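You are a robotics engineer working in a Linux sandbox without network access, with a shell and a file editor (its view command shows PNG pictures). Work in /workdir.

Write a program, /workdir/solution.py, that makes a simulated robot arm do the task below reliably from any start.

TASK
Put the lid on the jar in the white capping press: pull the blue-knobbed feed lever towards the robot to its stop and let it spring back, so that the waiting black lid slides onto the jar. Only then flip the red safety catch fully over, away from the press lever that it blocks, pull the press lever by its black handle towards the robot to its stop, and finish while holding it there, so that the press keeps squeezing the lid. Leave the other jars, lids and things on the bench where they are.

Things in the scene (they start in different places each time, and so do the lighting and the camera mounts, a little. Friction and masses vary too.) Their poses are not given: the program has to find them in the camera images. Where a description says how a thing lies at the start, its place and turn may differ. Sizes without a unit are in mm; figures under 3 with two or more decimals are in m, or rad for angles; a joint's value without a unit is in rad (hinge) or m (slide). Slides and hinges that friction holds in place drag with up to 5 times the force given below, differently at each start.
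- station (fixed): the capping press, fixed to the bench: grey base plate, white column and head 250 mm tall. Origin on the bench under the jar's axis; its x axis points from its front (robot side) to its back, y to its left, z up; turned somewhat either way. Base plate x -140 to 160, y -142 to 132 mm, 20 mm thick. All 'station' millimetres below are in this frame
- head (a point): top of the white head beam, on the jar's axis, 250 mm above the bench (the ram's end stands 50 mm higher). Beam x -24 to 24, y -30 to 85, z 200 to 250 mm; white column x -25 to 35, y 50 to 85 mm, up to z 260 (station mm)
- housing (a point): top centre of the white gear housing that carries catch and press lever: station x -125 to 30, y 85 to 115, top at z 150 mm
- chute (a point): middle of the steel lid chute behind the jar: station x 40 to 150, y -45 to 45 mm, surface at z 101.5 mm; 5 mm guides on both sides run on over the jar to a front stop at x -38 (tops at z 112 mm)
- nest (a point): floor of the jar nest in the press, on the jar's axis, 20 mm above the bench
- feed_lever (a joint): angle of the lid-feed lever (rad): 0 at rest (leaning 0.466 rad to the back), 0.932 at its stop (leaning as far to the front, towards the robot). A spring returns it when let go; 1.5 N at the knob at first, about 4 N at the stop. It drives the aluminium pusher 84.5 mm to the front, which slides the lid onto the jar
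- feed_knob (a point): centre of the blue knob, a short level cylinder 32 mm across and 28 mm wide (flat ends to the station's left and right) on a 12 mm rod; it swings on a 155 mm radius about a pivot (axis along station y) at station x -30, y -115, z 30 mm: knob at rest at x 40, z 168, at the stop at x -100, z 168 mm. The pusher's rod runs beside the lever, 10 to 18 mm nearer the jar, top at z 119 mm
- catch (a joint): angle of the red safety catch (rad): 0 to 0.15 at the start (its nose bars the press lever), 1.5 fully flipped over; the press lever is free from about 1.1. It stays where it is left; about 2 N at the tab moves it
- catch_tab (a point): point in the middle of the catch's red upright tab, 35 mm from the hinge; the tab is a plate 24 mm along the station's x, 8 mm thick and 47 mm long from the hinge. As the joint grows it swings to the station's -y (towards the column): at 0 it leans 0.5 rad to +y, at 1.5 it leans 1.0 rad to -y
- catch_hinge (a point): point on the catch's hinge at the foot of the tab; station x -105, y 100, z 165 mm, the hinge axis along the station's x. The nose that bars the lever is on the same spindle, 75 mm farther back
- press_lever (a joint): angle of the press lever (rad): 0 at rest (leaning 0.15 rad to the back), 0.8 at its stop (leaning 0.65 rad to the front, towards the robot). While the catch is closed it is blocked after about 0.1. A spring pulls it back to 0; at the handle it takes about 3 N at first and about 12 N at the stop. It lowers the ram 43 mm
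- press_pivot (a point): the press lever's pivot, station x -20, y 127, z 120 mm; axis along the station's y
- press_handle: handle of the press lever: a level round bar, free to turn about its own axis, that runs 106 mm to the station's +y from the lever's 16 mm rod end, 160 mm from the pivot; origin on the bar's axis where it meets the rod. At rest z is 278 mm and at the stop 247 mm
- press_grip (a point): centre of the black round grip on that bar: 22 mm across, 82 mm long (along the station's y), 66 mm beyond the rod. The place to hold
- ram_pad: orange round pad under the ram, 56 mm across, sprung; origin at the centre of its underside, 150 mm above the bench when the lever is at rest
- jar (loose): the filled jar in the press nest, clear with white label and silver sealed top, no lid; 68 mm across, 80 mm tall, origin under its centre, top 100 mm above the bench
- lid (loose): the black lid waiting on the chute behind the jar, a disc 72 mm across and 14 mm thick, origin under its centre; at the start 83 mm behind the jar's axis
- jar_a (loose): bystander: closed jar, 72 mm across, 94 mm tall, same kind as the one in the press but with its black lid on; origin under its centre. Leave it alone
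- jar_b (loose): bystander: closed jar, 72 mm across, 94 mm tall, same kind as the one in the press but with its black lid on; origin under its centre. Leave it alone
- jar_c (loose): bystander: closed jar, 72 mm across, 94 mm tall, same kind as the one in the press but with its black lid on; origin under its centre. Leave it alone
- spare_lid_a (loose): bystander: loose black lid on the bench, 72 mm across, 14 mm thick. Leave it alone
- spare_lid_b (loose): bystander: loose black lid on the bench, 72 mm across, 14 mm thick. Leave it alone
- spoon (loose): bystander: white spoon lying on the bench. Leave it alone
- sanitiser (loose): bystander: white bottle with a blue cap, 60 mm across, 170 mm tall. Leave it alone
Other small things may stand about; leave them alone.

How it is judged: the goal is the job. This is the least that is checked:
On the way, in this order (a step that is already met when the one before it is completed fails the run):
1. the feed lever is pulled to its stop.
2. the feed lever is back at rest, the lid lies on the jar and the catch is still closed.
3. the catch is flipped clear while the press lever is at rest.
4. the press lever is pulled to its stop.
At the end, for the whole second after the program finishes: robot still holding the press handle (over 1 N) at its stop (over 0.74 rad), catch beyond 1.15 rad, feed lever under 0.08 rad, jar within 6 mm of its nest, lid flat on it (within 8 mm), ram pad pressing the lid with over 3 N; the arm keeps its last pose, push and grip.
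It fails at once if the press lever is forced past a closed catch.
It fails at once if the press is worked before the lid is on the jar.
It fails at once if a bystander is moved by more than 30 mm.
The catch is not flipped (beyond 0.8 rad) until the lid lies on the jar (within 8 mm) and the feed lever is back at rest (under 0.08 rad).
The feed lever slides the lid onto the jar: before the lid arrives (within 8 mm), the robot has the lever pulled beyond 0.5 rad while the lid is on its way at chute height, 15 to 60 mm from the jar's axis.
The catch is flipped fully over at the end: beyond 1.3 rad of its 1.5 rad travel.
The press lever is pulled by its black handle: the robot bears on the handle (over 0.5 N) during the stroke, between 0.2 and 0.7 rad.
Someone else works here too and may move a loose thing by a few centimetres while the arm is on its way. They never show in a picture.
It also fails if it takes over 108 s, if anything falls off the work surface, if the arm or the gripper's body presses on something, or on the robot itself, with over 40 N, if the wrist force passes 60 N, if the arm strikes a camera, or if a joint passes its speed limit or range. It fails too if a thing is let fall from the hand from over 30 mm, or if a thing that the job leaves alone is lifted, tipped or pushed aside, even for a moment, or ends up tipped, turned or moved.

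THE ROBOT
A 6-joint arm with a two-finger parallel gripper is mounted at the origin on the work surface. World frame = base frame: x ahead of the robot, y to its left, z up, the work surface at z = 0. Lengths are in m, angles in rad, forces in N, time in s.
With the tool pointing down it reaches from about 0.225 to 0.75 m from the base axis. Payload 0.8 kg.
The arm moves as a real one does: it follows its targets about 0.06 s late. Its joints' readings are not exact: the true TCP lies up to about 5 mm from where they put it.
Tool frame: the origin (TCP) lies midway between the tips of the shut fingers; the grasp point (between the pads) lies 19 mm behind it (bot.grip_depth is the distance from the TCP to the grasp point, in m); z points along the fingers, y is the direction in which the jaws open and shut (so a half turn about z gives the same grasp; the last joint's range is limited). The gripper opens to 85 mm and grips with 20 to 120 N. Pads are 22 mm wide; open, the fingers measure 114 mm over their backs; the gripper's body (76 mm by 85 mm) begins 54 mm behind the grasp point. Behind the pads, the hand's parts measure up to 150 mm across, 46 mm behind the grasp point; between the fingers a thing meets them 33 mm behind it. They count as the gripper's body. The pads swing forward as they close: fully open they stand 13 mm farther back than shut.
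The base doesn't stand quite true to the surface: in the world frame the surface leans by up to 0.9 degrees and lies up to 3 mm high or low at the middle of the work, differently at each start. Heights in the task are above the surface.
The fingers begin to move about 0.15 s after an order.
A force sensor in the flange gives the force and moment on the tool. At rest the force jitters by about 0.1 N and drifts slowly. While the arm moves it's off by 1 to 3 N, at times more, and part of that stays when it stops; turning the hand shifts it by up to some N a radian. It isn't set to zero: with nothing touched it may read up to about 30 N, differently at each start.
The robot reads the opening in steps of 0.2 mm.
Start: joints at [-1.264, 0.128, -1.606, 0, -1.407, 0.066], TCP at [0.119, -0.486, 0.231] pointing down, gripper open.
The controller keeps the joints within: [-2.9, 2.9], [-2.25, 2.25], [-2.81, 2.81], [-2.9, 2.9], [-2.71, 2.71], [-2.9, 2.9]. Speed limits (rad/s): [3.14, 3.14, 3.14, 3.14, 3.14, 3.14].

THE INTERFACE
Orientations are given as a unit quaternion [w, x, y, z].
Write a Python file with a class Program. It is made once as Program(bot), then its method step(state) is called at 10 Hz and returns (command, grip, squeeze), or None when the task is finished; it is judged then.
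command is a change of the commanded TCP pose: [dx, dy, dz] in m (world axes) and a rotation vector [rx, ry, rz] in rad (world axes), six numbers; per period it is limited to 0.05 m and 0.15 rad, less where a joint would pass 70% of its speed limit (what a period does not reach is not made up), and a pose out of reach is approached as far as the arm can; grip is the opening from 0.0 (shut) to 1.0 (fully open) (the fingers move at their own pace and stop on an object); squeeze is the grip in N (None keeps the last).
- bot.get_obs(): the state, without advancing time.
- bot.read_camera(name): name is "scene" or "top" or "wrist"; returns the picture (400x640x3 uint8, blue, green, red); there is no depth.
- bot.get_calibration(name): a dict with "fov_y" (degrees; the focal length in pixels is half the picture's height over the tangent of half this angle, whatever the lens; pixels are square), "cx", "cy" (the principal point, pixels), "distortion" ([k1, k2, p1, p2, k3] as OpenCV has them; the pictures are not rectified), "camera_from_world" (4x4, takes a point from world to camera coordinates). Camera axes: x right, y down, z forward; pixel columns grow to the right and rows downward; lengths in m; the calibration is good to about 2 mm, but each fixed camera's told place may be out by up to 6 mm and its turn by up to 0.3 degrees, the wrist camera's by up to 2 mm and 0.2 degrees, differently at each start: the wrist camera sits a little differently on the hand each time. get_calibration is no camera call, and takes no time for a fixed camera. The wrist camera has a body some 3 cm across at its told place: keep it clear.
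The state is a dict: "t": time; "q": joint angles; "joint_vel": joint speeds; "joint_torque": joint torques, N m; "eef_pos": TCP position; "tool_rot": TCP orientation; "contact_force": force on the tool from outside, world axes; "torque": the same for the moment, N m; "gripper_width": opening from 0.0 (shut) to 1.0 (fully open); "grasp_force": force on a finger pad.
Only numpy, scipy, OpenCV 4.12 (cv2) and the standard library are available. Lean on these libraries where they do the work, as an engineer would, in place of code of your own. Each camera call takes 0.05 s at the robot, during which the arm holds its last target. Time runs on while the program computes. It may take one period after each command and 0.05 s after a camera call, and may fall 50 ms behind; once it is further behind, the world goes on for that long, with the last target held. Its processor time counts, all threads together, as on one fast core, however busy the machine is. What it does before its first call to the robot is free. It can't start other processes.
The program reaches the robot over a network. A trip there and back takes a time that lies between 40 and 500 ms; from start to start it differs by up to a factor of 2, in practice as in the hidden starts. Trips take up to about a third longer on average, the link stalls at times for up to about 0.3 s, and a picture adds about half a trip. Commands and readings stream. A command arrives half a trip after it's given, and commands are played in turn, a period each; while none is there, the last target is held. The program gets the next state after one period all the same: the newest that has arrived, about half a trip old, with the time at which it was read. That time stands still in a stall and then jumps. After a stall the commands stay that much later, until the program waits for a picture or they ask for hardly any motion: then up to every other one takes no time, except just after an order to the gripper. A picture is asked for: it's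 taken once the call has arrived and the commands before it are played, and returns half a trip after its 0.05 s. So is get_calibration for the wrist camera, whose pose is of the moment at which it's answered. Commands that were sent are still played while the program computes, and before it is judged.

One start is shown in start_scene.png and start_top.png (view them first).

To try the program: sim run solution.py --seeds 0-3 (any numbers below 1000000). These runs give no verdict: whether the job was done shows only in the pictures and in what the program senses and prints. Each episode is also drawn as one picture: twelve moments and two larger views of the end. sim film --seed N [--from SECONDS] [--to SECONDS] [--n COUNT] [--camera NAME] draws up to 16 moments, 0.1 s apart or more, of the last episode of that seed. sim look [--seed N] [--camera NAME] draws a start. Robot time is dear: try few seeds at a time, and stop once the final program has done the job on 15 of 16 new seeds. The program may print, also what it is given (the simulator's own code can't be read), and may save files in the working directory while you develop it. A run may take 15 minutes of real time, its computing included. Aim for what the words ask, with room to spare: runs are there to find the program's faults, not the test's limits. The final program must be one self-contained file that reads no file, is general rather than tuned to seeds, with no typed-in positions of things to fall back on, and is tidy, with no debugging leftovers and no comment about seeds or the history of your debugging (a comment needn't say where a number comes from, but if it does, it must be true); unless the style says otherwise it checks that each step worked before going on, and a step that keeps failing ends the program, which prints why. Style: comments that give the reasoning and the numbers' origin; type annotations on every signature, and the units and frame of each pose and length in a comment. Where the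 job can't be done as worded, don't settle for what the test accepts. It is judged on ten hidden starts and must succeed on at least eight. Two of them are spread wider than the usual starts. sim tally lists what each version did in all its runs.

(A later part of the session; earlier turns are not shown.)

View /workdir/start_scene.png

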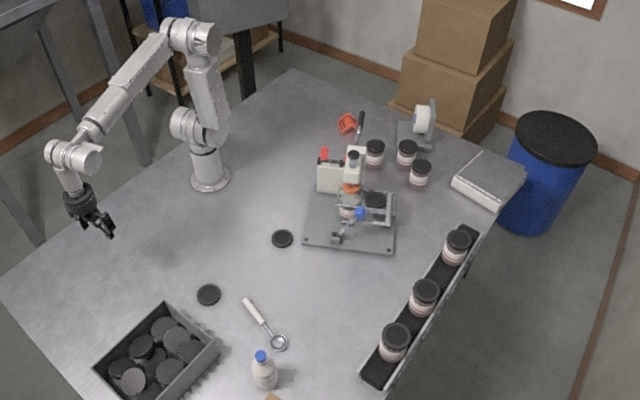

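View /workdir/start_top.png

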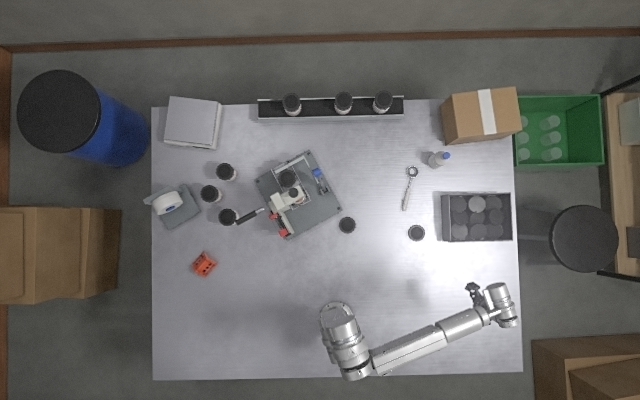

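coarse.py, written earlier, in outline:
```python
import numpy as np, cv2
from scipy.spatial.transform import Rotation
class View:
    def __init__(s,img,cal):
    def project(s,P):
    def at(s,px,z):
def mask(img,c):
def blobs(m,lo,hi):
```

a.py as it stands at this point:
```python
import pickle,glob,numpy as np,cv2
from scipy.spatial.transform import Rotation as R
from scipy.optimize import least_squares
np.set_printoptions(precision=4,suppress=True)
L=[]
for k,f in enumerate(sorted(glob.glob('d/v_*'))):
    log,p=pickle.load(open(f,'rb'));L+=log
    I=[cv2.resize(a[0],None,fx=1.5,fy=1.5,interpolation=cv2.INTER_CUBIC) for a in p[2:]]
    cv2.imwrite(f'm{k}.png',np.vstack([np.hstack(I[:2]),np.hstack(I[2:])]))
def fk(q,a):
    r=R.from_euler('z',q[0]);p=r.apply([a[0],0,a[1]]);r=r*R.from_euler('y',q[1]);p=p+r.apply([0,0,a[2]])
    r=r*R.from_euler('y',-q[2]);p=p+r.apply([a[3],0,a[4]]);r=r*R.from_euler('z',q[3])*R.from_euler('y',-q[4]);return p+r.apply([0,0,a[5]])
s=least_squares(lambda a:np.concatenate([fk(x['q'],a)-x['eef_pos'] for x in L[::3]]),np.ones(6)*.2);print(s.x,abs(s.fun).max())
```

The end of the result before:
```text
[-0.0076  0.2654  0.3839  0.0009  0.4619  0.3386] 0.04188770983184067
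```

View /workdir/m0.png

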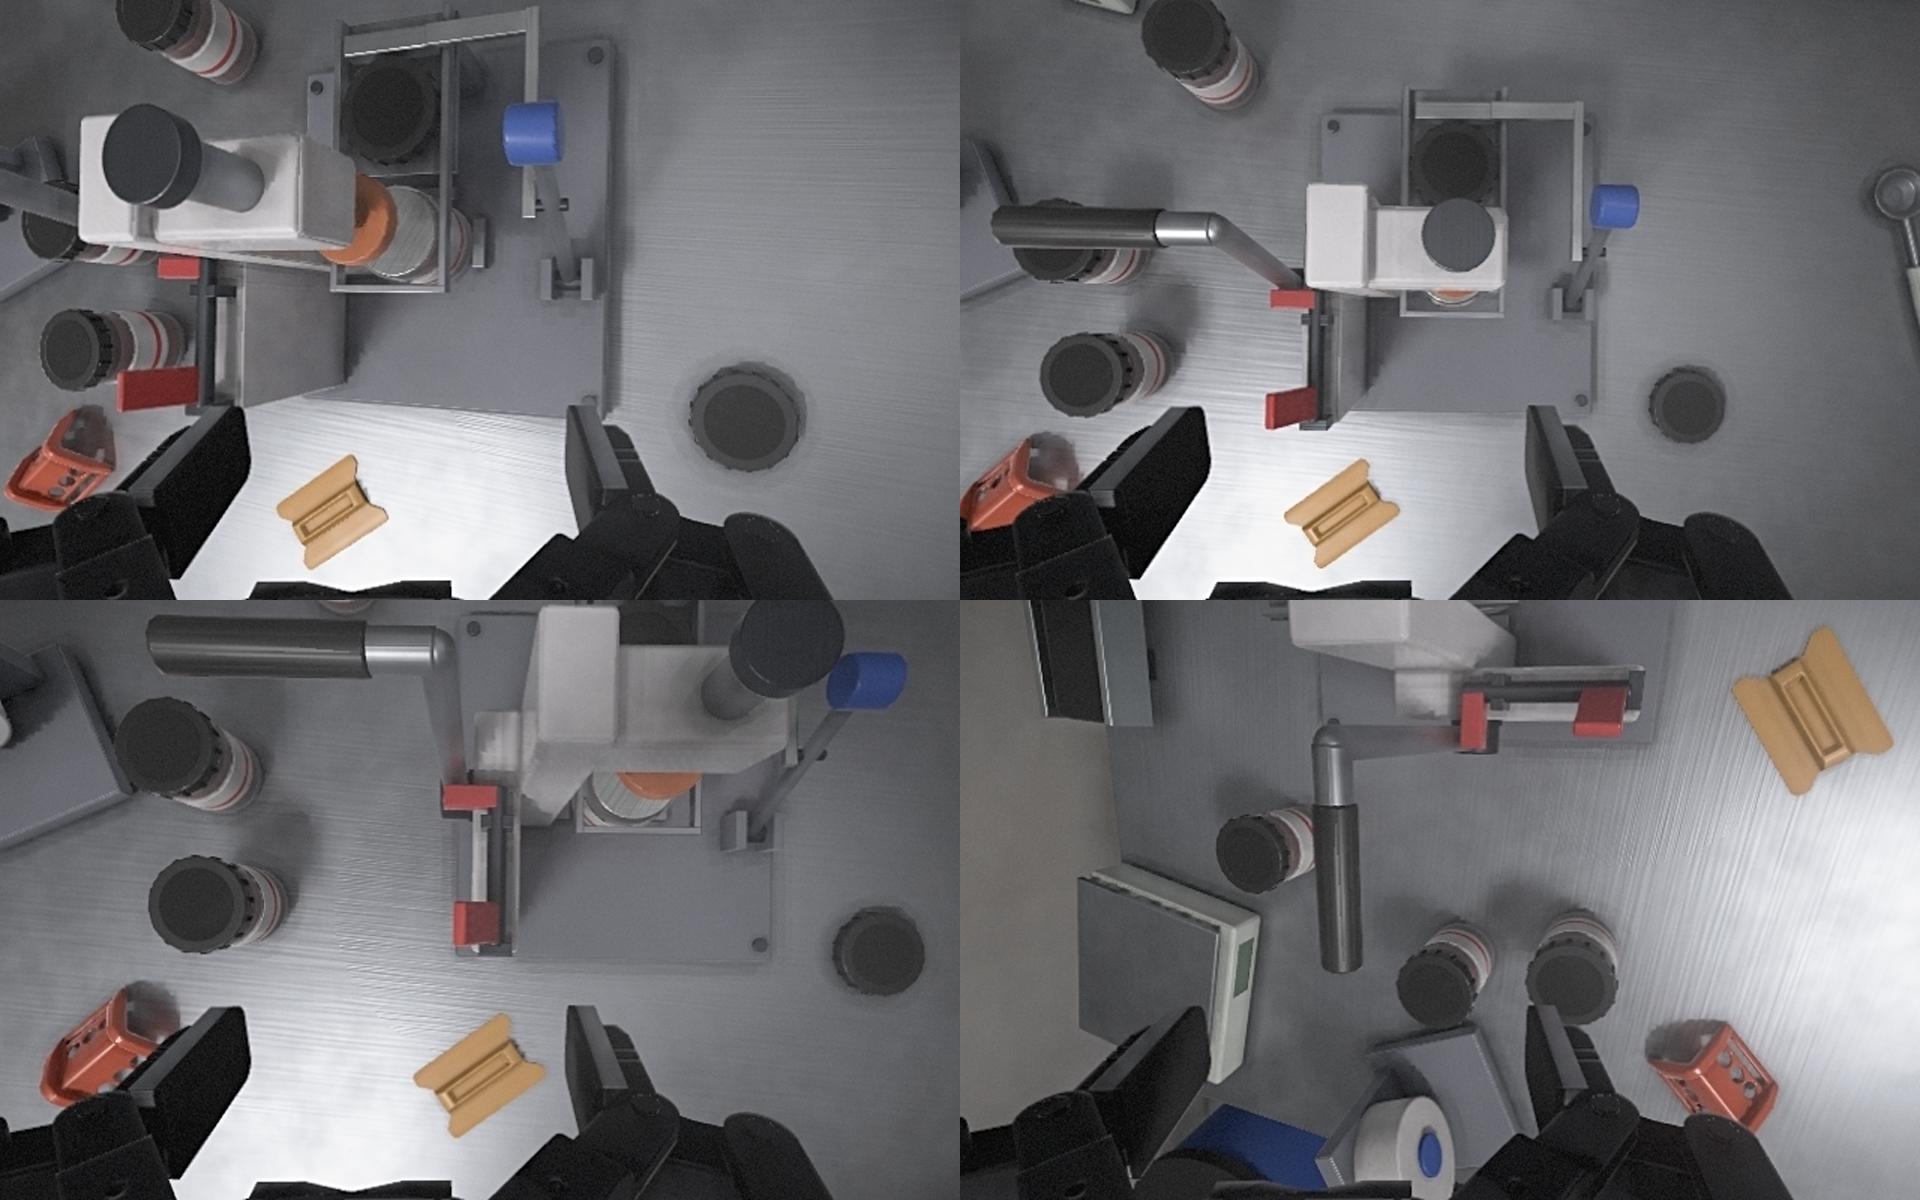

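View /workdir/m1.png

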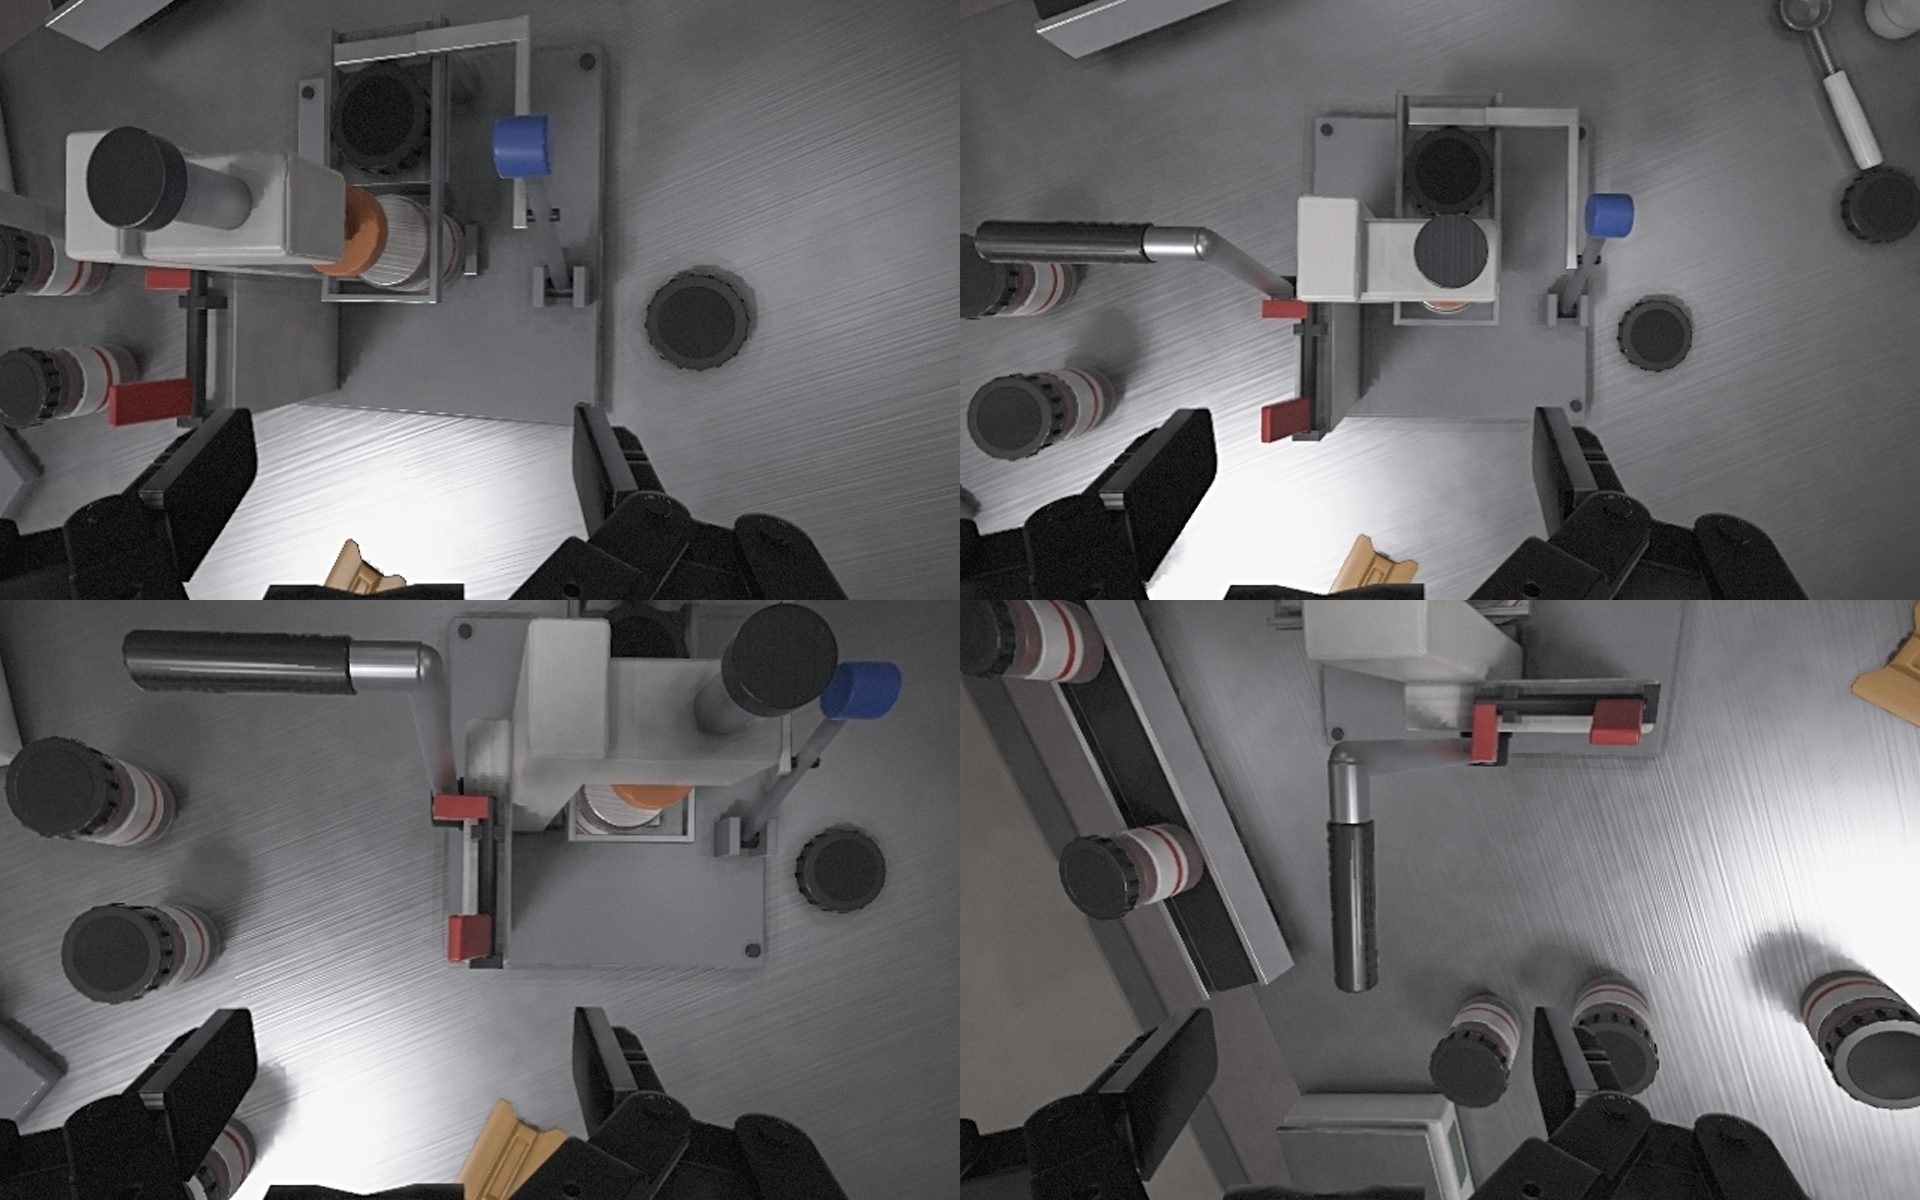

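```bash
cd /workdir; cat > a.py <<'E'
import pickle,glob,numpy as np,cv2
from scipy.spatial.transform import Rotation as R
from scipy.optimize import least_squares
from coarse import *
np.set_printoptions(precision=4,suppress=True,linewidth=150)
L=[]
D=[pickle.load(open(f,'rb')) for f in sorted(glob.glob('d/v_*'))]
for log,p in D:L+=log
def fk(q,a):
    r=R.from_euler('z',q[0]);p=r.apply([a[0],0,a[1]]);r=r*R.from_euler('y',q[1]);p=p+r.apply([0,0,a[2]])
    r=r*R.from_euler('y',-q[2]);p=p+r.apply([a[3],0,a[4]]);r=r*R.from_euler('z',-q[3])*R.from_euler('y',-q[4]);return p+r.apply([0,0,a[5]])
for sg in (1,-1):
  s=least_squares(lambda a:np.concatenate([fk(x['q']*[1,1,1,sg,1,1],a)-x['eef_pos'] for x in L[::3]]),np.ones(6)*.2);print(s.x,abs(s.fun).max())
a=np.linspace(0,2*np.pi,32,endpoint=False)
def cyl(c,r,w): return np.array([[c[0]+r*np.cos(t),c[1]+y,c[2]+r*np.sin(t)] for t in a for y in(-w/2,w/2)])
knob=cyl([-.03+.155*np.sin(.466),-.115,.03+.155*np.cos(.466)],.016,.028)
def tab(c,r0=0.005): return np.array([-.105,.1,.165])+R.from_euler('x',c-.5).apply([[x,y,z] for x in(-.012,.012) for y in(-.004,.004) for z in(r0,.047)])
grip=cyl([-.02+.16*np.sin(.15),.193,.12+.16*np.cos(.15)],.011,.082)
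head=np.array([[x,y,.26] for x in(-.025,.035) for y in(.05,.085)])
dirs=np.c_[np.cos(a[::2]),np.sin(a[::2])]
for k,(log,p) in enumerate(D):
    V=[View(*x) for x in p];e,o,yaw=coarse(*V[:2])[0]
    def W(x,P): return x[:3]+R.from_euler('xyz',[x[5],x[6],x[3]]).apply(P)
    x0=np.r_[o,yaw,.07,0,0,0.005,0,0]
    obs=[]
    for v in V[2:5]:
        for c,P in(('blue',knob),('red',tab(.07))):
            n,l,st,cc=cv2.connectedComponentsWithStats(mask(v.img,c).astype(np.uint8))
            pr=v.project(W(x0,P)).mean(0);dd=np.linalg.norm(cc-pr,axis=1)+1e3*(st[:,4]<80);dd[0]=1e4;i=dd.argmin()
            pts=np.argwhere(l==i)[:,::-1];obs.append((v,c,(pts@dirs.T).max(0)))
    def res(x):
        return np.concatenate([(v.project(W(x,knob if c=='blue' else tab(x[4],x[7])))@dirs.T).max(0)-s+x[8+(c=='red')] for v,c,s in obs]+[x[5:7]/.005])
    s=least_squares(res,x0,loss='soft_l1',x_scale=.01);print(x0,'\n',s.x,s.fun.std());print(s.fun[:-2].reshape(-1,16).round(1))
    I=[]
    for v in V[2:]:
        im=cv2.resize(v.img,None,fx=3,fy=3,interpolation=cv2.INTER_CUBIC)
        for P in(knob,tab(s.x[4],s.x[7]),grip,head):
            h=cv2.convexHull(((v.project(W(s.x,P))+.5)*3-.5).round().astype(np.int32));cv2.polylines(im,[h],True,(0,255,0),1)
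        I.append(im[:900,:1500])
    cv2.imwrite(f'm{k}.png',cv2.resize(np.vstack([np.hstack(I[:2]),np.hstack(I[2:])]),None,fx=.66,fy=.66,interpolation=cv2.INTER_AREA))
E
python3 a.py
```

View /workdir/m0.png

```text
[ 0.0481 -0.0453  0.1225 -0.0237  0.4733 -0.2238] 0.10043342326797666
[-0.0076  0.2654  0.3839  0.0009  0.4619  0.3386] 0.04188770983184067
[ 0.5109  0.1607 -0.      0.0967  0.07    0.      0.      0.005   0.      0.    ] 
 [ 0.5138  0.1543 -0.0021  0.0724  0.1554 -0.0068 -0.0004  0.0042 -3.3846 -2.3797] 1.070301774797475
[[ 1.5 -0.1 -0.  -0.4 -0.9  0.1  0.9 -0.  -1.1  0.3  1.2  0.4  0.8  2.   2.6  1.8]
 [-0.9  0.1  0.1 -1.  -0.7 -0.6  0.6  0.3 -1.4  0.7  0.9  0.6  1.1  1.1  1.3  0.8]
 [-0.9 -1.3 -0.5 -0.5 -1.4  0.5  0.7  0.4  0.4  0.3  0.1 -0.4 -1.7 -0.6 -0.2 -0.9]
 [-3.1 -1.6 -0.7 -1.2  0.  -0.   0.4  0.2 -1.  -0.3 -0.4 -0.7 -1.2 -0.9 -0.4 -0.9]
 [ 0.7  0.   0.   0.4  0.2  0.2  0.9  0.3  0.1 -1.  -0.9 -1.1 -1.8 -0.9  0.3  0.2]
 [-0.9  1.1  2.2  1.6 -0.   0.7  1.4  0.6 -0.8 -0.1  0.2 -0.6 -1.6  3.   3.2  1.8]]
[ 0.5303  0.0475  0.     -0.3725  0.07    0.      0.      0.005   0.      0.    ] 
 [ 0.5255  0.0487  0.0016 -0.3956  0.2047  0.0013  0.0034  0.0023 -3.3836 -2.2858] 1.171295129270381
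[[ 1.  -0.1 -0.2 -0.8 -1.6  0.1  1.  -0.  -0.2  0.5  1.4  0.5  1.   2.   2.2  1.7]
 [-1.2 -0.4 -0.4 -1.7 -1.3  0.2  1.9  2.1 -2.  -0.8 -2.3 -3.7  0.6  0.8  1.4  0.7]
 [-1.2 -1.  -0.5 -0.4 -1.2  0.4  1.   0.9  0.7 -0.3 -0.4 -1.6 -2.8 -1.1 -0.6 -1.1]
 [-1.6 -1.  -1.  -1.8 -0.4 -0.2  0.5  0.8 -0.3  0.6  0.7  0.2  0.   0.   0.2 -0. ]
 [ 1.1  0.4  0.9  0.5 -0.2  0.5  1.   0.2 -1.1 -0.5  0.8 -1.4 -2.3 -0.8  0.   0.3]
 [-1.2  1.5  2.3  1.2 -0.2  0.8  0.9  0.3 -1.3 -0.5 -0.2 -0.4 -0.7  2.6  2.3  0.8]]
```

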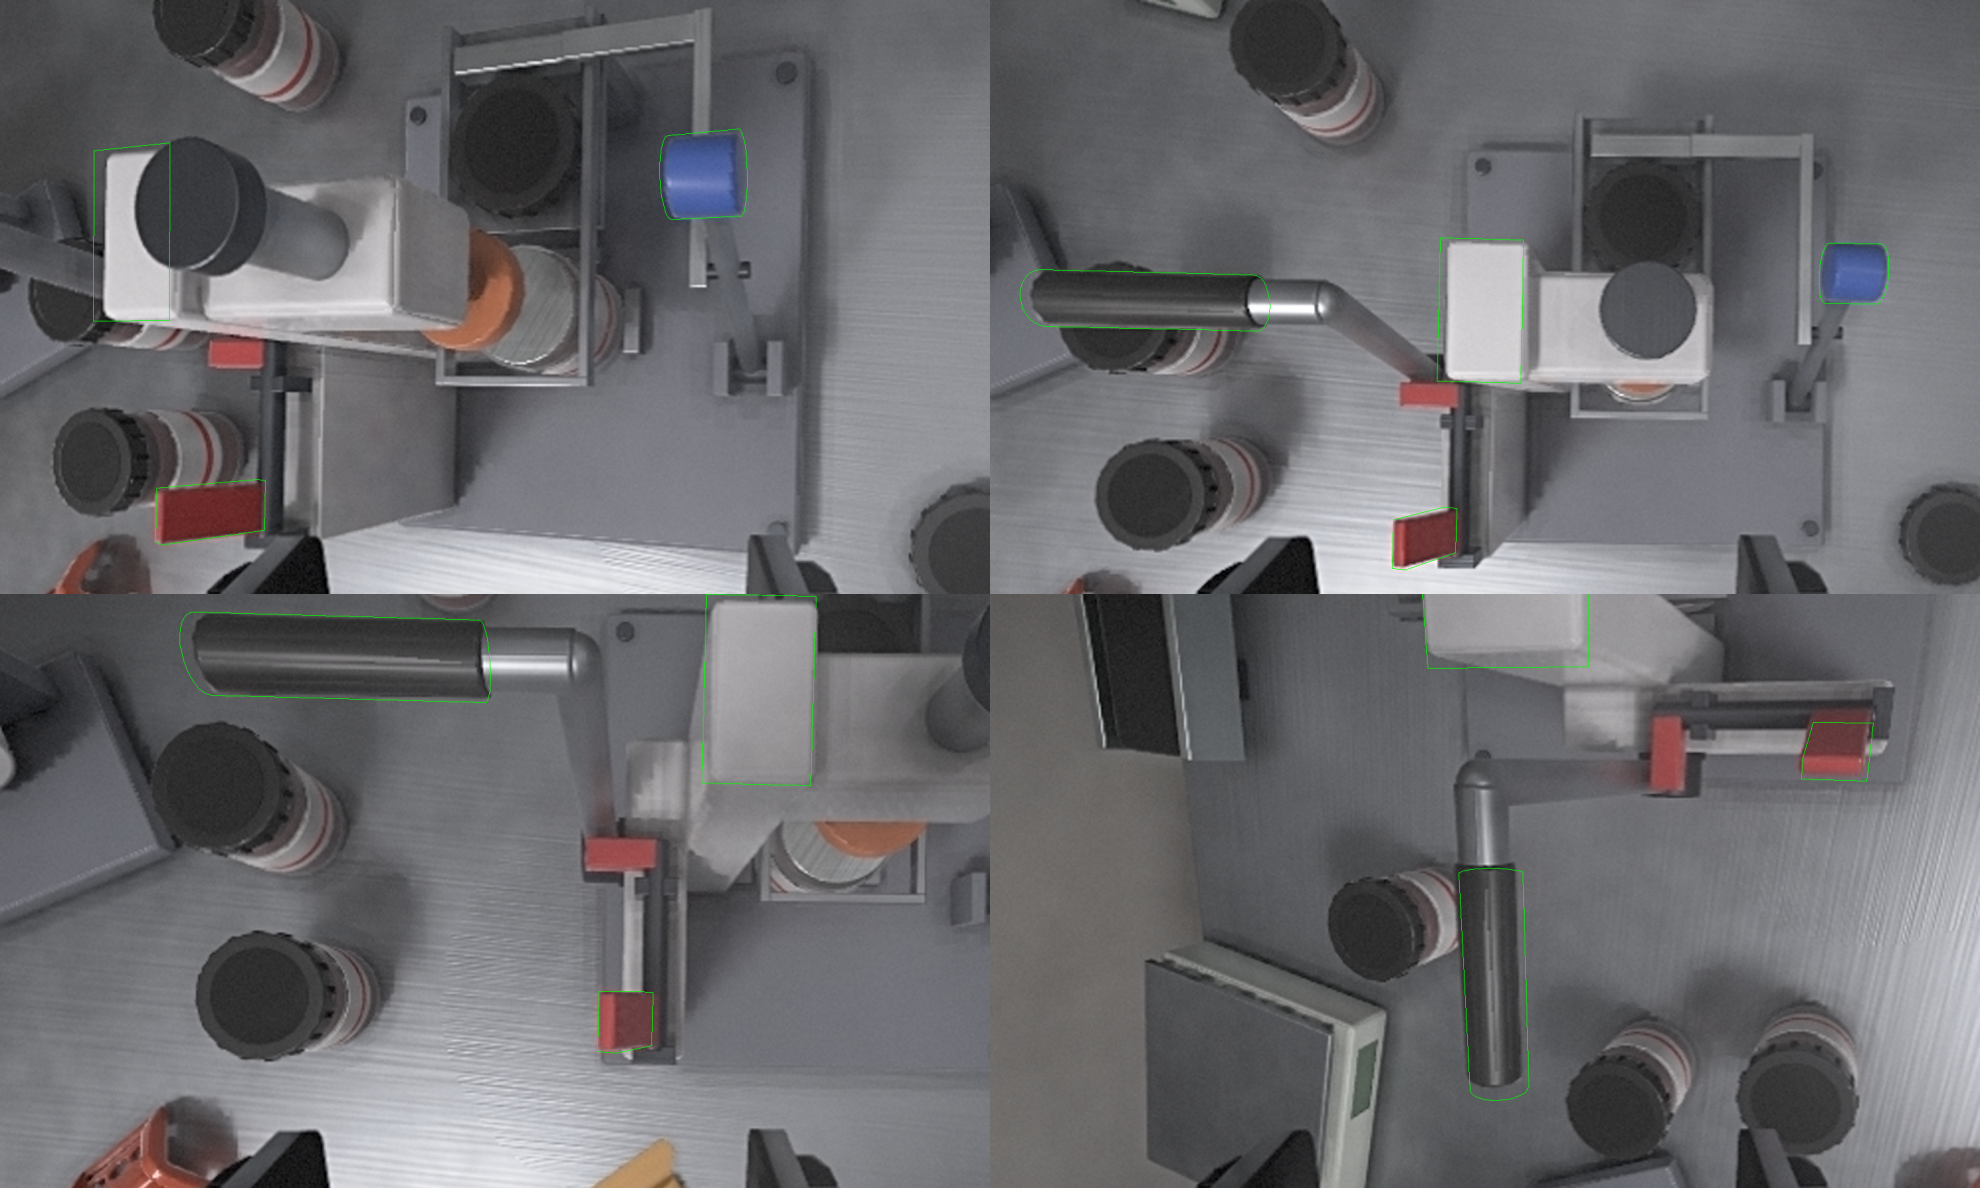

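```bash
cd /workdir; cat > k.py <<'E'
import pickle,glob,numpy as np,itertools
from scipy.spatial.transform import Rotation as R
np.set_printoptions(precision=4,suppress=True,linewidth=150)
L=[]
for f in sorted(glob.glob('d/v_*')):L+=pickle.load(open(f,'rb'))[0]
Q=np.array([x['q'] for x in L]);P=np.array([x['eef_pos'] for x in L]);O=R.from_quat([x['tool_rot'] for x in L],scalar_first=True)
for s4,s6 in itertools.product((1,-1),(1,-1)):
    r=R.identity(len(Q));A=[]
    for i,(ax,s) in enumerate(zip('zyyzyz',(1,1,-1,s4,-1,s6))):
        r=r*R.from_euler(ax,s*Q[:,i]);A.append(r.as_matrix())
    d=r.inv()*O;print(s4,s6,d.mean().as_rotvec(),(d*d.mean().inv()).magnitude().max())
    A=np.concatenate(A+[np.tile(np.eye(3),(len(Q),1,1))],2).reshape(-1,21)
    x=np.linalg.lstsq(A,P.ravel(),rcond=1e-6)[0];print(x.reshape(-1,3),abs(A@x-P.ravel()).max())
E
python3 k.py
```

```text
1 1 [-0.     -0.      3.1414] 8.095825760456226e-16
[[-0.      0.0036  0.1236]
 [ 0.      0.0036  0.3646]
 [-0.      0.0036  0.2292]
 [ 0.     -0.0219  0.2292]
 [-0.     -0.0219  0.1514]
 [ 0.     -0.      0.1514]
 [ 0.      0.      0.1236]] 9.43689570931383e-16
1 -1 [ 0.      0.     -2.7041] 3.0860666129635117
[[-0.      0.0036  0.1236]
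 [ 0.      0.0036  0.3646]
 [ 0.      0.0036  0.2292]
 [-0.     -0.0219  0.2292]
 [-0.     -0.0218  0.1514]
 [-0.     -0.      0.1514]
 [ 0.      0.      0.1236]] 9.992007221626409e-16
-1 1 [-0.2426  0.0916  3.1213] 0.6293926587118457
[[-0.0291 -0.0211  0.1167]
 [-0.0175 -0.0211  0.3458]
 [ 0.547  -0.0211  0.2215]
 [-0.557   0.0143  0.2215]
 [-0.0663  0.0143  0.1386]
 [ 0.0039 -0.0003  0.1386]
 [ 0.0025  0.0012  0.1167]] 0.017305379834801904
-1 -1 [ 0.     -0.0337 -2.6688] 3.105711143276612
[[-0.0306 -0.0209  0.1185]
 [-0.0233 -0.0209  0.3645]
 [ 0.5638 -0.0209  0.2219]
 [-0.571   0.0136  0.2219]
 [-0.0671  0.0136  0.1484]
 [-0.0021  0.0002  0.1484]
 [ 0.0024  0.0024  0.1185]] 0.01754407905067401
```

```bash
cd /workdir; cat > solution.py <<'E'
"""Cap the jar in the capping press: feed the lid, flip the catch, pull and hold the press.

The fixed cameras find the press to about a centimetre. The wrist camera then fits the
press's pose to the outlines of the blue knob and the red tab. Each lever is led along its
known arc and its stop is found by feel; each step is checked before the next one begins.

Units: m, rad, N, s. Frames: "world" is the robot's base frame as the joint readings give
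it; "station" has its origin under the jar's axis, x to the back, y to the left and z up.
Sizes and places of the press's parts are those of the task description.
"""
from __future__ import annotations

from dataclasses import dataclass
from typing import Any, Callable, Generator, Optional

import cv2
import numpy as np
from scipy.optimize import least_squares
from scipy.spatial.transform import Rotation

Array = np.ndarray
# A piece of behaviour: yields one command [dx, dy, dz, rx, ry, rz] (world; m, rad) a period.
Motion = Generator[Array, None, Any]

PERIOD = 0.1  # s between commands
FULL_OPENING = 0.085  # m between the pads


class Failure(Exception):
    """A step cannot be done; the message says why."""


# --------------------------------------------------------------------------- the press

@dataclass(frozen=True)
class Lever:
    """A lever that swings about the station's y axis, to the front as its angle grows."""
    name: str
    pivot: tuple[float, float, float]  # station, m; y is that of the place to hold
    radius: float  # m from the pivot to the place to hold
    rest_lean: float  # rad to the back at angle 0
    travel: float  # rad from rest to the stop
    thickness: float  # m between the pads when held
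    stop_load: float  # N that its spring takes at the stop

    def radial(self, angle: float) -> Array:
        """Unit vector (station) along the lever at `angle` (rad)."""
        lean = self.rest_lean - angle
        return np.array([np.sin(lean), 0.0, np.cos(lean)])

    def tangent(self, angle: float) -> Array:
        """Unit vector (station) in which the held place moves at `angle` (rad)."""
        return self.radial(angle + np.pi / 2)

    def point(self, angle: float) -> Array:
        """The place to hold (station, m) at `angle` (rad)."""
        return np.array(self.pivot) + self.radius * self.radial(angle)


FEED = Lever("feed lever", (-0.030, -0.115, 0.030), 0.155, 0.466, 0.932, 0.028, 4.0)
PRESS = Lever("press lever", (-0.020, 0.193, 0.120), 0.160, 0.15, 0.8, 0.022, 12.0)

CATCH_HINGE = np.array([-0.105, 0.100, 0.165])  # station, m
CATCH_REST_LEAN = 0.5  # rad to +y at catch angle 0
CATCH_TRAVEL = 1.5  # rad
CATCH_AT_START = 0.075  # rad, the middle of its range of 0 to 0.15
TAB_HALF_THICKNESS = 0.004  # m
PAD_CENTRE = np.array([0.0, 0.0, 0.153])  # station, m: in the orange ram pad at rest


def on_catch(points: Array, angle: float) -> Array:
    """Station positions (m) of points given about the upright tab's hinge (m), at `angle`."""
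    return CATCH_HINGE + Rotation.from_euler("x", angle - CATCH_REST_LEAN).apply(points)


def knob_shape(angle: float) -> Array:
    """Points (station, m) whose convex hull is the knob, at feed lever `angle` (rad)."""
    around = np.linspace(0.0, 2 * np.pi, 24, endpoint=False)
    rims = [[0.016 * np.cos(a), y, 0.016 * np.sin(a)] for a in around for y in (-0.014, 0.014)]
    return FEED.point(angle) + np.array(rims)


def tab_shape(angle: float) -> Array:
    """Corners (station, m) of the tab at catch `angle` (rad); the spindle hides its foot."""
    corners = [[x, y, z] for x in (-0.012, 0.012)
               for y in (-TAB_HALF_THICKNESS, TAB_HALF_THICKNESS) for z in (0.004, 0.047)]
    return on_catch(np.array(corners), angle)


@dataclass(frozen=True)
class Station:
    """Pose of the station frame in the world."""
    origin: Array  # world, m
    turn: Rotation  # world from station

    def to_world(self, points: Array) -> Array:
        """World positions (m) of station points (m)."""
        return self.origin + self.turn.apply(points)

    def hand(self, pitch: float = 0.0, spin: float = 0.0, roll: float = 0.0) -> Rotation:
        """A tool orientation (world). With all angles (rad) zero the fingers point down, the
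        jaws open along the station's y and the camera is at the back. `spin` turns the hand
        about its axis, `pitch` points the fingers to the back and `roll` to the left."""
        down = Rotation.from_euler("x", np.pi)
        return self.turn * Rotation.from_euler("XYZ", [roll, -pitch, spin]) * down


# ------------------------------------------------------------------------------ vision

# Weights on (blue, green, red) that give zero for any grey, so glare does not move an edge.
# Red's are chosen so that orange and brown come out near zero as well.
BLUE = np.array([1.0, -0.5, -0.5], np.float32)
RED = np.array([0.6, -1.6, 1.0], np.float32)
ORANGE = np.array([-1.0, 0.0, 1.0], np.float32)
MIN_COLOUR = 22.0  # grey levels; the bench and the press's white parts stay well below

# An outline is described by how far it reaches (pixels) in each of these picture directions.
DIRECTIONS = np.array([[np.cos(a), np.sin(a)] for a in np.arange(16) * np.pi / 8])


class View:
    """One picture with its calibration."""

    def __init__(self, bot: Any, camera: str) -> None:
        self.image = bot.read_camera(camera).astype(np.float32)
        calibration = bot.get_calibration(camera)
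        focal = self.image.shape[0] / 2 / np.tan(np.radians(calibration["fov_y"]) / 2)
        self.matrix = np.array([[focal, 0.0, calibration["cx"]],
                                [0.0, focal, calibration["cy"]], [0.0, 0.0, 1.0]])
        self.distortion = np.asarray(calibration["distortion"], float)
        pose = np.asarray(calibration["camera_from_world"], float)
        self.rotation, self.shift = pose[:3, :3], pose[:3, 3]  # camera from world; m

    def project(self, points: Array) -> Array:
        """Pixels (n x 2) of world points (m)."""
        local = np.reshape(points, (-1, 3)) @ self.rotation.T + self.shift
        pixels, _ = cv2.projectPoints(local, np.zeros(3), np.zeros(3), self.matrix,
                                      self.distortion)
        return pixels.reshape(-1, 2)

    def at_height(self, pixel: Array, height: float) -> Array:
        """The world point (m) that `pixel` shows if it lies at world z = `height` (m)."""
        flat = cv2.undistortPoints(pixel.reshape(1, 1, 2), self.matrix, self.distortion)
        ray = self.rotation.T @ np.append(flat.ravel(), 1.0)
        eye = -self.rotation.T @ self.shift
        return eye + ray * (height - eye[2]) / ray[2]

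    def spots(self, colour: Array) -> Array:
        """Centres (n x 2, pixels) of the patches of `colour` that could be a small part."""
        mask = (self.image @ colour > MIN_COLOUR).astype(np.uint8)
        _, _, stats, centres = cv2.connectedComponentsWithStats(mask)
        area = stats[:, cv2.CC_STAT_AREA]
        return centres[(area >= 6) & (area <= 600)]

    def reach(self, points: Array) -> Array:
        """The outline (pixels along DIRECTIONS) of the hull of world points (m)."""
        return (self.project(points) @ DIRECTIONS.T).max(axis=0)

    def outline(self, colour: Array, expected: Array) -> Optional[Array]:
        """The outline (pixels along DIRECTIONS) of the patch of `colour` that matches the
        part with world points `expected` (m) in place and size, or None."""
        hull = cv2.convexHull(self.project(expected).astype(np.float32))
        size = cv2.contourArea(hull)
        strength = self.image @ colour
        _, labels, stats, centres = cv2.connectedComponentsWithStats(
            (strength > MIN_COLOUR).astype(np.uint8))
        area = stats[:, cv2.CC_STAT_AREA]
        distance = np.linalg.norm(centres - hull.mean(axis=(0, 1)), axis=1)
        distance[(area < 0.4 * size) | (area > 2.5 * size)] = np.inf
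        best = int(distance.argmin())
        if distance[best] > 1.3 * np.sqrt(size):
            return None
        # A blurred edge lies where the colour has half its full strength.
        patch = labels == best
        near = cv2.dilate(patch.astype(np.uint8), np.ones((3, 3), np.uint8)).astype(bool)
        rows, columns = np.nonzero(near & (strength > 0.5 * np.median(strength[patch])))
        return (np.column_stack([columns, rows]) @ DIRECTIONS.T).max(axis=0) + 0.5


def locate_roughly(top: View, scene: View) -> Optional[Station]:
    """Find the press in the fixed cameras, or None.

    Other things are blue or red too. So each blue and red pair in the top picture that is as
    far apart as knob and tab gives a pose, and the scene picture decides between them."""
    knob = FEED.point(0.0)
    tab = tab_shape(CATCH_AT_START).mean(axis=0)
    span = complex(*(tab - knob)[:2])
    evidence = [(scene.spots(BLUE), knob), (scene.spots(RED), tab),
                (scene.spots(ORANGE), PAD_CENTRE)]
    # A part that is hidden or missing counts as 15 pixels off; one of the three may be.
    missing = 15.0
    best, least = None, 2.2 * missing
    reds = [top.at_height(pixel, tab[2]) for pixel in top.spots(RED)]
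    for blue in (top.at_height(pixel, knob[2]) for pixel in top.spots(BLUE)):
        for red in reds:
            seen = complex(*(red - blue)[:2])
            yaw, misfit = float(np.angle(seen / span)), abs(abs(seen) - abs(span))
            if abs(yaw) > np.pi / 2 or misfit > 0.025:  # the press's front faces the robot
                continue
            turn = Rotation.from_euler("z", yaw)
            station = Station((blue + red - turn.apply(knob + tab)) / 2, turn)
            cost = misfit / 0.004  # a pixel of the top picture is about 4 mm
            for spots, part in evidence:
                offsets = np.linalg.norm(spots - scene.project(station.to_world(part)), axis=1)
                cost += offsets.min(initial=missing)
            if cost < least:
                best, least = station, cost
    return best


@dataclass(frozen=True)
class Sighting:
    """The outline of the knob or the tab in one wrist picture."""
    view: View
    is_knob: bool
    outline: Array  # pixels along DIRECTIONS


def sight(view: View, station: Station) -> list[Sighting]:
    """What `view` shows of the knob at rest and of the closed catch's tab."""
    knob = view.outline(BLUE, station.to_world(knob_shape(0.0)))
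    tab = view.outline(RED, station.to_world(tab_shape(CATCH_AT_START)))
    return [Sighting(view, is_knob, outline)
            for is_knob, outline in ((True, knob), (False, tab)) if outline is not None]


def fit_station(sightings: list[Sighting], guess: Station) -> tuple[Station, float]:
    """The pose that best explains the outlines, and the median misfit (pixels)."""
    knob = knob_shape(0.0)

    def unpack(values: Array) -> Station:
        return Station(values[:3], Rotation.from_euler("xyz", values[3:6]))

    def residuals(values: Array) -> Array:
        station, catch = unpack(values), values[6]
        misfits = [s.view.reach(station.to_world(knob if s.is_knob else tab_shape(catch)))
                   - s.outline - values[7 + s.is_knob] for s in sightings]
        # Two small parts say little about the lean, so height, lean and catch angle are
        # drawn towards what the task says of them.
        priors = [values[2] / 0.004, values[3] / 0.004, values[4] / 0.004,
                  (catch - CATCH_AT_START) / 0.02]
        return np.concatenate(misfits + [priors])

    # Origin (m), xyz angles, catch angle (rad), and by how much (pixels) the tab and the knob
    # look smaller than their sharp-edged models.
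    start = np.concatenate([guess.origin, guess.turn.as_euler("xyz"), [CATCH_AT_START, 0, 0]])
    fit = least_squares(residuals, start, loss="soft_l1", x_scale="jac", max_nfev=20)
    return unpack(fit.x), float(np.median(np.abs(fit.fun)))


def joint_angle(view: View, station: Station, colour: Array,
                shape: Callable[[float], Array], expected: float) -> Optional[float]:
    """Angle (rad) of the joint that carries a coloured part, or None if the part is not seen
    near where the `expected` angle (rad) puts it."""
    outline = view.outline(colour, station.to_world(shape(expected)))
    if outline is None:
        return None
    fit = least_squares(lambda v: view.reach(station.to_world(shape(v[0]))) - outline - v[1],
                        [expected, 0.0], loss="soft_l1", max_nfev=20)
    return float(fit.x[0])


# ------------------------------------------------------------------------------ motion

class Arm:
    """Moves the hand. Keeps the commanded pose, since commands are changes of it."""

    def __init__(self, bot: Any) -> None:
        self.bot = bot
        self.state = bot.get_obs()
        self.position, self.rotation = self.measured_pose()  # commanded TCP pose, world; m
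        self.opening = FULL_OPENING  # m, as ordered
        self.squeeze = 20.0  # N, as ordered
        self.force_zero = np.array(self.state["contact_force"])  # world, N

    def measured_pose(self) -> tuple[Array, Rotation]:
        """TCP position (m) and orientation in the world, as last read."""
        return (np.array(self.state["eef_pos"]),
                Rotation.from_quat(self.state["tool_rot"], scalar_first=True))

    def push(self) -> Array:
        """The force (world, N) that the hand exerts, counted from the last `tare`."""
        return self.force_zero - np.array(self.state["contact_force"])

    def tare(self) -> None:
        """Take the present force as zero. It holds only while the hand is not turned."""
        self.force_zero = np.array(self.state["contact_force"])

    def command(self, position: Array, rotation: Rotation) -> Array:
        """The command that makes this TCP pose (world; m) the commanded one."""
        change = np.concatenate([position - self.position,
                                 (rotation * self.rotation.inv()).as_rotvec()])
        self.position, self.rotation = position, rotation
        return change

    def settle(self, seconds: float = 0.2) -> Motion:
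        """Wait until the readings are `seconds` newer than the last command's playing."""
        # This call is answered only when the commands sent before it have been played.
        self.bot.get_calibration("wrist")
        until = self.bot.get_obs()["t"] + seconds - PERIOD / 4
        while self.state["t"] < until:
            yield np.zeros(6)

    def glide(self, position: Array, rotation: Rotation, speed: float) -> Motion:
        """Go straight to a TCP pose (world; m) at a mean `speed` (m/s), without waiting."""
        start, start_rotation = self.position, self.rotation
        turn = (rotation * start_rotation.inv()).as_rotvec()
        # A mean of 0.8 rad/s peaks at 0.126 rad a period, under the limit of 0.15.
        seconds = max(np.linalg.norm(position - start) / speed, np.linalg.norm(turn) / 0.8)
        for share in ease(seconds):
            yield self.command(start + share * (position - start),
                               Rotation.from_rotvec(share * turn) * start_rotation)

    def move(self, position: Array, rotation: Rotation, speed: float = 0.25) -> Motion:
        """Go through free space to a TCP pose (world; m) and make sure of being there."""
        for _ in range(3):
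            yield from self.glide(position, rotation, speed)
            yield from self.settle()
            reached, reached_rotation = self.measured_pose()
            if (np.linalg.norm(reached - position) < 0.003
                    and (reached_rotation * rotation.inv()).magnitude() < 0.02):
                return
            # The controller drops what it cannot do in a period: count on from here.
            yield from self.settle()
            self.position, self.rotation = self.measured_pose()
        raise Failure(f"the arm cannot reach {np.round(position, 3)}")

    def set_fingers(self, opening: float, squeeze: float) -> Motion:
        """Order an opening (m) and a squeeze (N), and wait until the fingers stand still."""
        self.opening, self.squeeze = opening, squeeze
        yield np.zeros(6)
        yield from self.settle(0.3)  # the fingers start 0.15 s after the order
        for _ in range(12):
            before, since = self.width(), self.state["t"]
            while self.state["t"] < since + 1.5 * PERIOD:
                yield np.zeros(6)
            if abs(self.width() - before) < 0.0005:
                return

    def width(self) -> float:
        """The opening (m) as last read."""
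        return self.state["gripper_width"] * FULL_OPENING


def ease(seconds: float) -> Array:
    """Shares of the way, one a period, for a smooth start and end within `seconds`."""
    periods = int(np.ceil(seconds / PERIOD)) + 1
    return (1 - np.cos(np.pi * np.arange(1, periods + 1) / periods)) / 2


# ----------------------------------------------------------------------------- the job

# Pitched like this (rad) the hand reaches farther and its camera looks straight down.
PITCH = 0.3
# Where the wrist pictures are taken: TCP (station, m) and the hand's roll (rad).
OVERVIEW = (np.array([-0.060, 0.020, 0.400]), 0.0)
FEED_VIEW = (np.array([-0.090, -0.130, 0.290]), 0.35)
CATCH_VIEW = (np.array([-0.135, 0.110, 0.340]), 0.0)
TRAVEL_HEIGHT = 0.340  # m, station: TCP clear of the ram's end, the highest part at 0.300
ATTEMPTS = 3


class Program:
    """The job as one generator, advanced by a period at each call of `step`."""

    def __init__(self, bot: Any) -> None:
        self.bot = bot
        self.arm = Arm(bot)
        self.station: Station
        self.sightings: list[Sighting] = []
        self.job = self.run()

    def step(self, state: dict[str, Any]) -> Optional[tuple[Array, float, float]]:
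        """The next (command, grip, squeeze), or None once the job is done or given up."""
        self.arm.state = state
        try:
            command = next(self.job)
        except StopIteration:
            return None
        except Failure as failure:
            self.report(f"giving up: {failure}")
            return None
        return command, self.arm.opening / FULL_OPENING, self.arm.squeeze

    def report(self, message: str) -> None:
        """Print a line of progress."""
        print(f"{self.arm.state['t']:5.1f} s  {message}")

    def run(self) -> Motion:
        """The whole job, in the order that the press demands."""
        yield from self.find_press()
        yield from self.feed_lid()
        yield from self.flip_catch()
        yield from self.press_lid()

    # ---- looking

    def look(self, viewpoint: tuple[Array, float]) -> Generator[Array, None, View]:
        """Take a wrist picture from one of the viewpoints."""
        place, roll = viewpoint
        yield from self.arm.move(self.station.to_world(place),
                                 self.station.hand(PITCH, roll=roll))
        return View(self.bot, "wrist")

    def refine(self, view: View) -> None:
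        """Fit the press's pose anew, with one more picture of the knob and tab at rest."""
        self.sightings += sight(view, self.station)
        if len({s.is_knob for s in self.sightings}) < 2:
            raise Failure("the wrist camera does not show both the knob and the tab")
        self.station, misfit = fit_station(self.sightings, self.station)
        self.report(f"press at {np.round(self.station.origin, 4)} m, turned "
                    f"{self.station.turn.as_euler('xyz').round(3)} rad, misfit {misfit:.1f} px")
        if misfit > 2.5:
            raise Failure("the knob and the tab do not fit the press's shape")

    def find_press(self) -> Motion:
        """Find the press with the fixed cameras, then look at it from above."""
        for _ in range(ATTEMPTS):
            station = locate_roughly(View(self.bot, "top"), View(self.bot, "scene"))
            if station is not None:
                break
        else:
            raise Failure("the fixed cameras do not show the press")
        self.station = station
        risen = np.append(self.arm.position[:2], TRAVEL_HEIGHT)
        yield from self.arm.glide(risen, self.arm.rotation, 0.25)
        self.refine((yield from self.look(OVERVIEW)))

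    # ---- handling

    def push(self) -> Array:
        """The force (N) that the hand exerts, in station axes."""
        return self.station.turn.inv().apply(self.arm.push())

    def shift(self, offset: Array, speed: float) -> Motion:
        """Move the hand by `offset` (station, m) at `speed` (m/s), without waiting."""
        target = self.arm.position + self.station.turn.apply(offset)
        yield from self.arm.glide(target, self.arm.rotation, speed)

    def follow(self, path: Callable[[float], Array], start: float, end: float,
               seconds: float) -> Motion:
        """Move the hand as `path` (station, m) moves between two joint angles (rad)."""
        anchor = self.arm.position - self.station.turn.apply(path(start))
        for share in ease(seconds):
            place = anchor + self.station.turn.apply(path(start + share * (end - start)))
            yield self.arm.command(place, self.arm.rotation)
        yield from self.arm.settle()

    def dbg(self, tag: str, a: float = 0.0, t: Any = None) -> None:
        e = self.station.turn.inv().apply(self.arm.position - self.arm.state["eef_pos"]) * 1e3
        f = self.push()
        self.report(f"{tag} {a:.3f} f={f.round(1)} ft={0 if t is None else f @ t:.1f} lag={e.round(1)} w={self.arm.width()*1e3:.1f} g={self.arm.state['grasp_force']:.0f}")

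    def grasp(self, lever: Lever, spin: float) -> Motion:
        """Come down on a lever at rest, with the hand spun by `spin` (rad), and take hold."""
        hand = self.station.hand(PITCH, spin)
        along = hand.apply([0.0, 0.0, 1.0])
        tcp = self.station.to_world(lever.point(0.0)) + self.bot.grip_depth * along
        self.arm.opening = lever.thickness + 0.030
        yield from self.arm.move(tcp - 0.085 * along, hand)
        yield from self.arm.move(tcp, hand, 0.08)
        self.arm.tare()
        yield from self.arm.set_fingers(0.0, 30.0)
        self.dbg("grasp")

    def pull(self, lever: Lever) -> Motion:
        angle = 0.0
        for target in np.linspace(0, lever.travel - 0.04, 5)[1:]:
            yield from self.follow(lever.point, angle, target, 0.6)
            angle = target
            self.dbg("pull", angle, lever.tangent(angle))
        base = self.push() @ lever.tangent(angle)
        for _ in range(12):
            yield from self.follow(lever.point, angle, angle + 0.008, 0.0)
            angle += 0.008
            self.dbg("creep", angle, lever.tangent(angle))
            if self.push() @ lever.tangent(angle) > base + 9:
                break

    def feed_lid(self) -> Motion:
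        self.refine((yield from self.look(FEED_VIEW)))
        yield from self.grasp(FEED, 0.0)
        yield from self.pull(FEED)
        yield from self.arm.set_fingers(0.058, 30.0)
        yield from self.shift(np.array([0, 0, 0.08]), 0.15)
        view = yield from self.look(FEED_VIEW)
        self.report(f"feed {joint_angle(view, self.station, BLUE, knob_shape, 0.0)}")

    def flip_catch(self) -> Motion:
        yield from self.shift(np.array([-0.03, 0, 0.05]), 0.2)
        self.refine((yield from self.look(CATCH_VIEW)))
        def path(angle: float) -> Array:
            return on_catch(np.array([0, TAB_HALF_THICKNESS, 0.033]), angle) + [0, 0.008, 0]
        self.arm.opening = 0.0
        hand = self.station.hand()
        start = path(0.5) + [0, 0.034, -0.002]
        yield from self.arm.move(self.station.to_world(start + [0, 0, 0.05]), hand)
        yield from self.arm.move(self.station.to_world(start), hand, 0.08)
        self.arm.tare()
        yield from self.shift(path(0.5) - start, 0.04)
        yield from self.arm.settle()
        self.dbg("catch", .5)
        angle = 1.25
        yield from self.follow(path, 0.5, angle, 0.8)
        t = lambda a: Rotation.from_euler("x", a - 0.5).apply([0, -1, 0])
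        self.dbg("catch", angle, t(angle))
        base = self.push() @ t(angle)
        for _ in range(14):
            yield from self.follow(path, angle, angle + 0.04, 0.0)
            angle += 0.04
            self.dbg("creep", angle, t(angle))
            if self.push() @ t(angle) > base + 9:
                break
        yield from self.shift(np.array([0, 0.02, 0.04]), 0.1)
        view = yield from self.look(CATCH_VIEW)
        a = joint_angle(view, self.station, RED, tab_shape, 1.5)
        self.report(f"catch {a}")
        if a is None or a < 1.25:
            raise Failure("catch")

    def press_lid(self) -> Motion:
        yield from self.grasp(PRESS, np.pi / 2)
        yield from self.pull(PRESS)
        yield from self.arm.settle(0.5)
        self.dbg("end")
E
cat > wrap.txt <<'E'

import pickle,time
_P=Program
class _B:
    def __init__(s,b): s.b=b;s.grip_depth=b.grip_depth;s.pics=[];s.im=None
    def get_obs(s): return s.b.get_obs()
    def read_camera(s,c): s.im=s.b.read_camera(c);return s.im
    def get_calibration(s,c):
        k=s.b.get_calibration(c)
        if s.im is not None: s.pics.append((s.im,k));s.im=None
        return k
class Program:
    def __init__(s,b): s.b=_B(b);s.p=_P(s.b);s.log=[]
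    def step(s,st):
        r=s.p.step(st);s.log.append((st,s.p.arm.position,s.p.arm.force_zero))
        if r is None:
            S=getattr(s.p,'station',None)
            pickle.dump((s.log,s.b.pics,S and (S.origin,S.turn.as_quat())),open(f'/workdir/d/r_{time.time_ns()}.pk','wb'))
        return r
E
cat > off.py <<'E'
import pickle,glob,time,numpy as np,solution as S
class B:
    def __init__(s,p): s.p=p
    def read_camera(s,c): return s.p[0]
    def get_calibration(s,c): return s.p[1]
def V(p): return S.View(B(p),'')
if __name__=='__main__':
  for f in sorted(glob.glob('d/s_*')):
    d=pickle.load(open(f,'rb'));t=time.time();s=S.locate_roughly(V(d['top']),V(d['scene']));print(s.origin,s.turn.as_euler('xyz'),time.time()-t)
  for f in sorted(glob.glob('d/v_*')):
    p=[V(x) for x in pickle.load(open(f,'rb'))[1]];s=S.locate_roughly(*p[:2]);L=[]
    for i in(3,2,4,5):
        t=time.time();L+=S.sight(p[i],s);s,m=S.fit_station(L,s);print(len(L),s.origin.round(4),s.turn.as_euler('xyz').round(4),m,time.time()-t,S.joint_angle(p[i],s,S.RED,S.tab_shape,.07),S.joint_angle(p[i],s,S.BLUE,S.knob_shape,0))
E
python3 off.py
```

```text
[0.5317039  0.05160228 0.        ] [ 0.          0.         -0.39075038] 0.01011204719543457
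[0.61125124 0.0269523  0.        ] [ 0.          0.         -0.13652952] 0.00697016716003418
[5.10073658e-01 1.65809172e-01 2.77555756e-17] [0.         0.         0.07993838] 0.006464242935180664
[ 0.53469045 -0.05215864  0.        ] [ 0.          0.         -0.26109843] 0.006688356399536133
2 [ 0.5133  0.1542 -0.0033] [0.     0.0006 0.0764] 0.2672088295924022 0.026818513870239258 0.06693536423868411 -0.00014274294824017487
4 [ 0.5134  0.1551 -0.0017] [-0.0012  0.0001  0.0709] 0.6657154169375481 0.028255224227905273 0.10178533949003347 0.005131227479848329
6 [ 0.5134  0.1551 -0.0016] [-0.0007  0.0015  0.0721] 0.5596489530121466 0.029215335845947266 0.15165502933631905 -0.003739251663314604
7 [ 0.5132  0.1552 -0.0015] [0.0011 0.0042 0.0716] 0.6716948755663879 0.03686785697937012 0.2249452840002908 None
2 [ 0.5249  0.0471 -0.0013] [ 3.000e-04 -3.000e-04 -3.877e-01] 0.36338793264064884 0.029056787490844727 0.09056396907024714 -0.0001247739029489031
4 [0.5252 0.0485 0.0019] [ 0.0005  0.0016 -0.3974] 0.626814475201147 0.024557828903198242 -0.15611994351199182 0.005832421831780922
6 [0.5252 0.0487 0.0017] [ 0.0017  0.0032 -0.3952] 0.59425592358231 0.03408408164978027 0.2053339424207324 -0.004512476634100485
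7 [0.525  0.0488 0.0016] [ 0.0028  0.0042 -0.3942] 0.5397682525466385 0.03615856170654297 0.20889941520337965 None
```

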